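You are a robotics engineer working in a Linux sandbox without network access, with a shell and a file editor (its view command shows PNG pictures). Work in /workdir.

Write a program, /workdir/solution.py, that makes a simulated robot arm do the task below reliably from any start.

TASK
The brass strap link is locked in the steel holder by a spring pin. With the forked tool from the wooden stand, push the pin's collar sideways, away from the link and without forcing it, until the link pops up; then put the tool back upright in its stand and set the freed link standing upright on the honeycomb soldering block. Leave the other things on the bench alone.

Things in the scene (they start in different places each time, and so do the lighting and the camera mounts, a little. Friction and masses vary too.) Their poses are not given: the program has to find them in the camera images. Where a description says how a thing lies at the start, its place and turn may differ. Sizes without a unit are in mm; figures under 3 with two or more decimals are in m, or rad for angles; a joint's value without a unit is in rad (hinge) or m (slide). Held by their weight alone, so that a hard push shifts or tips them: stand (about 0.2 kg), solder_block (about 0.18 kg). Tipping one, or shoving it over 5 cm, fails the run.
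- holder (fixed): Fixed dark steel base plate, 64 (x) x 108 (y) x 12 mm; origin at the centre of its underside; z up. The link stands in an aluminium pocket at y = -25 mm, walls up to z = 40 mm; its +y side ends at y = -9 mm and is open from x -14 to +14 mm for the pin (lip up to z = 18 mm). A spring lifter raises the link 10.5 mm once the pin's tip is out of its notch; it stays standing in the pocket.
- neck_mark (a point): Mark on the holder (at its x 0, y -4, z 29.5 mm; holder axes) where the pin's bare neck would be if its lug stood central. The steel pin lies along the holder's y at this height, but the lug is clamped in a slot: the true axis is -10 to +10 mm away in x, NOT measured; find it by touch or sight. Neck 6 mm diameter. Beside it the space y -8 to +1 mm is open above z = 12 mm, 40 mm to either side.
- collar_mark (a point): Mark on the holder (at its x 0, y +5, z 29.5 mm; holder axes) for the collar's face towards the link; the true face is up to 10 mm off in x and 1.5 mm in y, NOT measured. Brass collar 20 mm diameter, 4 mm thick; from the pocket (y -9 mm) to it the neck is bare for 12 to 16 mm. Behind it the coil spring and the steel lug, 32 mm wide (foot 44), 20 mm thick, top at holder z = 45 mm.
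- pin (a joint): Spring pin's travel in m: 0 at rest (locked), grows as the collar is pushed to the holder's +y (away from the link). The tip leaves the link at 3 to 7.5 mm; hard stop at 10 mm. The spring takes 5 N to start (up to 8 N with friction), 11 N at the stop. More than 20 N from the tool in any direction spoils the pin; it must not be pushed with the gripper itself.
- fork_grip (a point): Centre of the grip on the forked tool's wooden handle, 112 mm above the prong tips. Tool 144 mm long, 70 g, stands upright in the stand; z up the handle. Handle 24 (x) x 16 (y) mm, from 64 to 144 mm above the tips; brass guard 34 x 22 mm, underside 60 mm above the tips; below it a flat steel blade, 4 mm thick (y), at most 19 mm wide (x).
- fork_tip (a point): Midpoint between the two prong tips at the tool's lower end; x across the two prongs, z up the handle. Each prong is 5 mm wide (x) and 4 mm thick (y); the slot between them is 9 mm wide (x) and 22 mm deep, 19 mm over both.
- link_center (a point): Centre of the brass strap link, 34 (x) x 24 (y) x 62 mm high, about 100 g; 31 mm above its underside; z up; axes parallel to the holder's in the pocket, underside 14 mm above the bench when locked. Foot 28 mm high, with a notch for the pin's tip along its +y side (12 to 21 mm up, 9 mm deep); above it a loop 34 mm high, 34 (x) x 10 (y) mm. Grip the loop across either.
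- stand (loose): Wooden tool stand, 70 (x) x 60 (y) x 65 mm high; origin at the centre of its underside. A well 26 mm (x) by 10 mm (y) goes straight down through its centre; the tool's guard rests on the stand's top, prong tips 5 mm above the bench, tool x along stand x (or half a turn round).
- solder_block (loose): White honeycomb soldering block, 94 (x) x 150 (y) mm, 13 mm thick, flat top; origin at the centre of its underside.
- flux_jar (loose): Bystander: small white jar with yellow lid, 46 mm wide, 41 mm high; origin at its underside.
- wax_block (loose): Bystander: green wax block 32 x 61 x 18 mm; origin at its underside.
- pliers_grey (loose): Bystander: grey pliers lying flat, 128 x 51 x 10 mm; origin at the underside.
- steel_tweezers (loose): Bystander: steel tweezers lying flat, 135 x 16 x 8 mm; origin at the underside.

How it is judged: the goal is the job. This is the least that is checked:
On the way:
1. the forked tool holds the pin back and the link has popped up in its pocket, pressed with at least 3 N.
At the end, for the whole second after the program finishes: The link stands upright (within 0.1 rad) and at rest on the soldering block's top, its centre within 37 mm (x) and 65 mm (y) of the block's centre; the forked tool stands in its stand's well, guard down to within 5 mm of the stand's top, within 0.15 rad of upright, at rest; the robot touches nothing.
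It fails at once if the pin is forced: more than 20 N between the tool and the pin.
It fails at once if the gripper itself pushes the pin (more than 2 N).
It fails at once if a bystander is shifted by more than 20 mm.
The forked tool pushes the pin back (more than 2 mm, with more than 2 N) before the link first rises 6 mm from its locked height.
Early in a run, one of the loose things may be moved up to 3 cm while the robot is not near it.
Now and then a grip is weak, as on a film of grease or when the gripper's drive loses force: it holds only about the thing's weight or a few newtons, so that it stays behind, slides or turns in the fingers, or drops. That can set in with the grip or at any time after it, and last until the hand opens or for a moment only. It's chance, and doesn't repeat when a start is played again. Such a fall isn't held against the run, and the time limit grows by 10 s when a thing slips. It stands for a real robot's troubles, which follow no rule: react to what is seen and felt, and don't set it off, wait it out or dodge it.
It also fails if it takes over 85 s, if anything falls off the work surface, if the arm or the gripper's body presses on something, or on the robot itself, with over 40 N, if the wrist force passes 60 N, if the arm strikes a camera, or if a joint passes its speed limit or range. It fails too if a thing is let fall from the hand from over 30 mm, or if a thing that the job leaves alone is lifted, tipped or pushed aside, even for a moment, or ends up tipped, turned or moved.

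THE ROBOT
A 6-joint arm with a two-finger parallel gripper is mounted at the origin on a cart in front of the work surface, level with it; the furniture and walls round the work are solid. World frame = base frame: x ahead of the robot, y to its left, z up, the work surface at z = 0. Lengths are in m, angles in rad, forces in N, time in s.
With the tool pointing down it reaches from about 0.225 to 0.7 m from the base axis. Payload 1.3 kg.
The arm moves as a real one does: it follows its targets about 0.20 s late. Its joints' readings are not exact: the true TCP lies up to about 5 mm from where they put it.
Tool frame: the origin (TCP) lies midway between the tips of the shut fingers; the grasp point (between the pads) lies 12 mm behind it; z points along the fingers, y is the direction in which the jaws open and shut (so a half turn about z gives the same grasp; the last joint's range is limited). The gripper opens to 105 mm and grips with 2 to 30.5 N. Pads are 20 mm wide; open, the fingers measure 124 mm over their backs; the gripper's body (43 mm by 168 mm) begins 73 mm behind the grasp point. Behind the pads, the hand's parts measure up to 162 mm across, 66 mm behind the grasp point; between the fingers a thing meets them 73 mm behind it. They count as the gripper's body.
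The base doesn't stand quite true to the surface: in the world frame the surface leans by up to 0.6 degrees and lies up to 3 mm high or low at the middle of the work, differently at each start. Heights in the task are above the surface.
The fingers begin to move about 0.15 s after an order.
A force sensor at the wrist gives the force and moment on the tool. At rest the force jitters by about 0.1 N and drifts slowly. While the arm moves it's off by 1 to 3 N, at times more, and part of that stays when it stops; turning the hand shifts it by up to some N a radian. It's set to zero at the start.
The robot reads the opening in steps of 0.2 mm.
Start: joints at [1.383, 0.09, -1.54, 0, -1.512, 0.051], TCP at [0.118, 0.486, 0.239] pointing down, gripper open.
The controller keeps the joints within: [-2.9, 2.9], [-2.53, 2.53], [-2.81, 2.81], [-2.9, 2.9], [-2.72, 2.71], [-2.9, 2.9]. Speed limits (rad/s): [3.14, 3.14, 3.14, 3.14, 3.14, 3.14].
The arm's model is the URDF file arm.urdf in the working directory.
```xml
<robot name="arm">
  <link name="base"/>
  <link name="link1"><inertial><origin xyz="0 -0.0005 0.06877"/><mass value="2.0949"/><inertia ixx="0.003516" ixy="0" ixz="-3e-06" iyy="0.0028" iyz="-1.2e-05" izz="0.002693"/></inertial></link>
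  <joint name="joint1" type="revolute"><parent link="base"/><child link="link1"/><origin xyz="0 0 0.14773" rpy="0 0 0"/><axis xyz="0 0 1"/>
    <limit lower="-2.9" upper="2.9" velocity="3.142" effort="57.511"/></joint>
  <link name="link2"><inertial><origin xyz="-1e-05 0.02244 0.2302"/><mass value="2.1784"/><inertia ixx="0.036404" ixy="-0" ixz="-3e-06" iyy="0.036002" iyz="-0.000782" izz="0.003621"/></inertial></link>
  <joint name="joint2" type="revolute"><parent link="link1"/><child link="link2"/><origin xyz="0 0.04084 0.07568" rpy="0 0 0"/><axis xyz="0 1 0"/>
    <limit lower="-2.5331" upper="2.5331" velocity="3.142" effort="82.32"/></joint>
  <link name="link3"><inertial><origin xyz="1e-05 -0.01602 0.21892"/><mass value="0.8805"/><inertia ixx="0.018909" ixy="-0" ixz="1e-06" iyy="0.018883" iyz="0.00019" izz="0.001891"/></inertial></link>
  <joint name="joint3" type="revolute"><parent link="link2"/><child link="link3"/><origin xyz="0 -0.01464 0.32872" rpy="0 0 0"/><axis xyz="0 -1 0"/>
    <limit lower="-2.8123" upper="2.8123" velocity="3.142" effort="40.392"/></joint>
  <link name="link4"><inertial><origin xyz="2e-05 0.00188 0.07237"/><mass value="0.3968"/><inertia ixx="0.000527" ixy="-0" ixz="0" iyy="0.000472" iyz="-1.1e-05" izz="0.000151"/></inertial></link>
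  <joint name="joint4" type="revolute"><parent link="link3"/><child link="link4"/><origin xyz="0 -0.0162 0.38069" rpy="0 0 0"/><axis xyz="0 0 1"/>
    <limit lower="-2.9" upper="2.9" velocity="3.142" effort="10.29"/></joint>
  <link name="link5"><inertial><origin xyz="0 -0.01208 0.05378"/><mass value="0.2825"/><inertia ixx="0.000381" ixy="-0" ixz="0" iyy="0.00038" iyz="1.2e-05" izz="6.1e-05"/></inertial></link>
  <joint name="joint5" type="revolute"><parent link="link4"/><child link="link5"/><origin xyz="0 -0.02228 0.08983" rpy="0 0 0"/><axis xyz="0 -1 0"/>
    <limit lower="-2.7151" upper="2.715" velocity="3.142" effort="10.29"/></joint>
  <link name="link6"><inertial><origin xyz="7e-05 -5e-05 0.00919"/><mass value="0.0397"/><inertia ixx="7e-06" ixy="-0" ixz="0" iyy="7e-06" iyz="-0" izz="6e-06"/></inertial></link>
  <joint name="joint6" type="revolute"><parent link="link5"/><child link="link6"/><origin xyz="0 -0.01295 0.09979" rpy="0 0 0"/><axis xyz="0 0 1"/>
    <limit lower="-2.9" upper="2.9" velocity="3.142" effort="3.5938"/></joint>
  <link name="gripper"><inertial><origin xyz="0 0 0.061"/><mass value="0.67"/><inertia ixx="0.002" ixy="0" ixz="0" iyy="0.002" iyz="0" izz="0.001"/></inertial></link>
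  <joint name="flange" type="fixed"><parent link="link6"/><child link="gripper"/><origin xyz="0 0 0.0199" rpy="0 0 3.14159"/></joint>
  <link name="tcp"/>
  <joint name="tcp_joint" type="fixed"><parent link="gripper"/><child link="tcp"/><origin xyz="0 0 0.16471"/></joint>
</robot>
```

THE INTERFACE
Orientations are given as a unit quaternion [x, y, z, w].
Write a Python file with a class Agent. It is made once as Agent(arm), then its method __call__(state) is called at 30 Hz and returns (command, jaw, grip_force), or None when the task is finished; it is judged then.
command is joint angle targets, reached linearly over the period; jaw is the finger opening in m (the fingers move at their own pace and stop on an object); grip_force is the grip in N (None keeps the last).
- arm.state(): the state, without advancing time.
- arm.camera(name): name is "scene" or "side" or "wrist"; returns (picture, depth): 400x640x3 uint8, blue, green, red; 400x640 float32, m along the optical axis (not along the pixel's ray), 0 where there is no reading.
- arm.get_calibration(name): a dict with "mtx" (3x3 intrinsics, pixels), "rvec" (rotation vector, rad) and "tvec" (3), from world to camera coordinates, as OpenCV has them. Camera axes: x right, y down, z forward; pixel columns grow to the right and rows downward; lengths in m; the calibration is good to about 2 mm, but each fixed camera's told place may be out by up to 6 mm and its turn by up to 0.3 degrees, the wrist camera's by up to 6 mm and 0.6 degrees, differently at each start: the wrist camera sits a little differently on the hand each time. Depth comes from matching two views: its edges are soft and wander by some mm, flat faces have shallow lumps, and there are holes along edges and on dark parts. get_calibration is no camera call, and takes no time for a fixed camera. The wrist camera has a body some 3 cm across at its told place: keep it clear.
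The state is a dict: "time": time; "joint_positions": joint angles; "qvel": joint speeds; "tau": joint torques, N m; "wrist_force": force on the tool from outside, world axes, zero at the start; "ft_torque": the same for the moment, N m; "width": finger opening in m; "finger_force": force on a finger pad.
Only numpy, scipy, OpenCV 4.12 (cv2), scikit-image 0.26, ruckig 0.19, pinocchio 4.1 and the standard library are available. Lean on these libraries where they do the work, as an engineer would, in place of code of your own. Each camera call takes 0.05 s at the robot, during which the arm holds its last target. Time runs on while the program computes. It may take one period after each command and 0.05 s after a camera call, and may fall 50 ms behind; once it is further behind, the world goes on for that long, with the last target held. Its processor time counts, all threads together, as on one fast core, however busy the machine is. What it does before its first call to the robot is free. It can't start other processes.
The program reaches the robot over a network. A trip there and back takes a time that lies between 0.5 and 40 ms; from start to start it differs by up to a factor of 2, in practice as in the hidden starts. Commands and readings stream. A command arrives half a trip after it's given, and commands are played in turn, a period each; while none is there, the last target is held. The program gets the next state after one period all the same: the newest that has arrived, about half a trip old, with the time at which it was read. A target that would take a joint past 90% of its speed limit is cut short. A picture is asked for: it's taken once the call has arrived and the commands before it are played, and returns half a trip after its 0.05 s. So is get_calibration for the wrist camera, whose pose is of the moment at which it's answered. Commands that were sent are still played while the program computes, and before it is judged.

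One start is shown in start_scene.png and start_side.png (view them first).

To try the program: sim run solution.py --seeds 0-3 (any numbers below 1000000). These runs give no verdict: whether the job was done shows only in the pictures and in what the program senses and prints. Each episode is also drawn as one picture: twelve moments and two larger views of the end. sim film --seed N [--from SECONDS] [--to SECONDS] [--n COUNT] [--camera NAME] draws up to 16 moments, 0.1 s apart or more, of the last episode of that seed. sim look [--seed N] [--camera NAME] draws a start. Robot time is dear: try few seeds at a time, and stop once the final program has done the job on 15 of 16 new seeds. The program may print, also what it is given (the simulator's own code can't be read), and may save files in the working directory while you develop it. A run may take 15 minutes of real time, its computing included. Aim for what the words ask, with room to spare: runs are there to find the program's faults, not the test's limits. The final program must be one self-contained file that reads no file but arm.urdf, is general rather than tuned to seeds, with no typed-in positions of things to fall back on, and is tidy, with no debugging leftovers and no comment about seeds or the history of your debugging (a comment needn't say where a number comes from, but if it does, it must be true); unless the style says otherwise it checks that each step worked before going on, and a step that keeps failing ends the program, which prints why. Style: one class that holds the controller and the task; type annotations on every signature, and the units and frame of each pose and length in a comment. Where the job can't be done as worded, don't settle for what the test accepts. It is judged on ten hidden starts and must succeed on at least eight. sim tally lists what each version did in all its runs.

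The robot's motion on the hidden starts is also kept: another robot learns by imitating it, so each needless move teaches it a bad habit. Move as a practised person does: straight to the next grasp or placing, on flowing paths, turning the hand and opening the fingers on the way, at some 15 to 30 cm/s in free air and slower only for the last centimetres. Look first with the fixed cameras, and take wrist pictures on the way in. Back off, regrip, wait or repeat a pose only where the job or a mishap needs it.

View /workdir/start_scene.png

View /workdir/start_side.png

```bash
cd /workdir; ls -la; cat arm.urdf | head -80; sim --help; sim run --help; sim look --help; sim film --help; nproc; python -V
```

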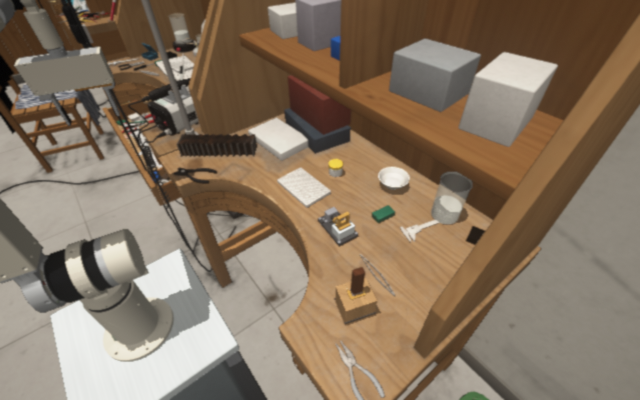

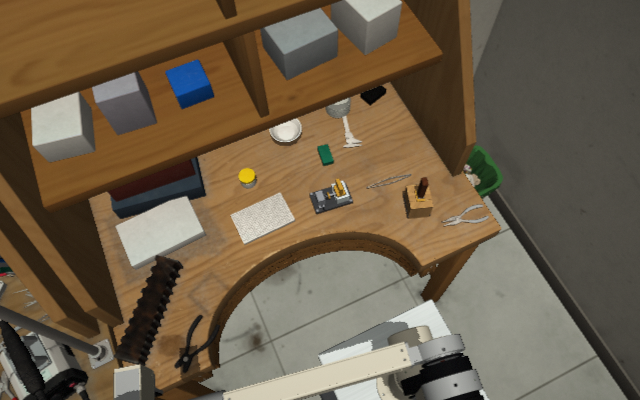

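```text
total 672
drwxr-xr-x  3 agent agent   4096 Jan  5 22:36 .
drwxr-xr-x 23 root  root    4096 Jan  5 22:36 ..
-rw-r--r--  1 agent agent   3019 Jan  1  1970 arm.urdf
drwxr-xr-x  2 agent agent   4096 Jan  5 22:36 pics
-rw-r--r--  1 agent agent 313124 Jan  1  1970 start_scene.png
-rw-r--r--  1 agent agent 352319 Jan  1  1970 start_side.png
<robot name="arm">
  <link name="base"/>
  <link name="link1"><inertial><origin xyz="0 -0.0005 0.06877"/><mass value="2.0949"/><inertia ixx="0.003516" ixy="0" ixz="-3e-06" iyy="0.0028" iyz="-1.2e-05" izz="0.002693"/></inertial></link>
  <joint name="joint1" type="revolute"><parent link="base"/><child link="link1"/><origin xyz="0 0 0.14773" rpy="0 0 0"/><axis xyz="0 0 1"/>
    <limit lower="-2.9" upper="2.9" velocity="3.142" effort="57.511"/></joint>
  <link name="link2"><inertial><origin xyz="-1e-05 0.02244 0.2302"/><mass value="2.1784"/><inertia ixx="0.036404" ixy="-0" ixz="-3e-06" iyy="0.036002" iyz="-0.000782" izz="0.003621"/></inertial></link>
  <joint name="joint2" type="revolute"><parent link="link1"/><child link="link2"/><origin xyz="0 0.04084 0.07568" rpy="0 0 0"/><axis xyz="0 1 0"/>
    <limit lower="-2.5331" upper="2.5331" velocity="3.142" effort="82.32"/></joint>
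  <link name="link3"><inertial><origin xyz="1e-05 -0.01602 0.21892"/><mass value="0.8805"/><inertia ixx="0.018909" ixy="-0" ixz="1e-06" iyy="0.018883" iyz="0.00019" izz="0.001891"/></inertial></link>
  <joint name="joint3" type="revolute"><parent link="link2"/><child link="link3"/><origin xyz="0 -0.01464 0.32872" rpy="0 0 0"/><axis xyz="0 -1 0"/>
    <limit lower="-2.8123" upper="2.8123" velocity="3.142" effort="40.392"/></joint>
  <link name="link4"><inertial><origin xyz="2e-05 0.00188 0.07237"/><mass value="0.3968"/><inertia ixx="0.000527" ixy="-0" ixz="0" iyy="0.000472" iyz="-1.1e-05" izz="0.000151"/></inertial></link>
  <joint name="joint4" type="revolute"><parent link="link3"/><child link="link4"/><origin xyz="0 -0.0162 0.38069" rpy="0 0 0"/><axis xyz="0 0 1"/>
    <limit lower="-2.9" upper="2.9" velocity="3.142" effort="10.29"/></joint>
  <link name="link5"><inertial><origin xyz="0 -0.01208 0.05378"/><mass value="0.2825"/><inertia ixx="0.000381" ixy="-0" ixz="0" iyy="0.00038" iyz="1.2e-05" izz="6.1e-05"/></inertial></link>
  <joint name="joint5" type="revolute"><parent link="link4"/><child link="link5"/><origin xyz="0 -0.02228 0.08983" rpy="0 0 0"/><axis xyz="0 -1 0"/>
    <limit lower="-2.7151" upper="2.715" velocity="3.142" effort="10.29"/></joint>
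  <link name="link6"><inertial><origin xyz="7e-05 -5e-05 0.00919"/><mass value="0.0397"/><inertia ixx="7e-06" ixy="-0" ixz="0" iyy="7e-06" iyz="-0" izz="6e-06"/></inertial></link>
  <joint name="joint6" type="revolute"><parent link="link5"/><child link="link6"/><origin xyz="0 -0.01295 0.09979" rpy="0 0 0"/><axis xyz="0 0 1"/>
    <limit lower="-2.9" upper="2.9" velocity="3.142" effort="3.5938"/></joint>
  <link name="gripper"><inertial><origin xyz="0 0 0.061"/><mass value="0.67"/><inertia ixx="0.002" ixy="0" ixz="0" iyy="0.002" iyz="0" izz="0.001"/></inertial></link>
  <joint name="flange" type="fixed"><parent link="link6"/><child link="gripper"/><origin xyz="0 0 0.0199" rpy="0 0 3.14159"/></joint>
  <link name="tcp"/>
  <joint name="tcp_joint" type="fixed"><parent link="gripper"/><child link="tcp"/><origin xyz="0 0 0.16471"/></joint>
</robot>usage: sim [-h] {run,look,film,tally} ...

positional arguments:
  {run,look,film,tally}

options:
  -h, --help            show this help message and exit
usage: sim run [-h] [--seeds SEEDS] [--film] program

positional arguments:
  program

options:
  -h, --help     show this help message and exit
  --seeds SEEDS
  --film
usage: sim look [-h] [--seed SEED] [--camera CAMERA]

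options:
  -h, --help       show this help message and exit
  --seed SEED
  --camera CAMERA
usage: sim film [-h] [--seed SEED] [--from START] [--to STOP] [--n N]
                [--camera CAMERA]

options:
  -h, --help       show this help message and exit
  --seed SEED
  --from START
  --to STOP
  --n N
  --camera CAMERA
4
Python 3.13.15
```

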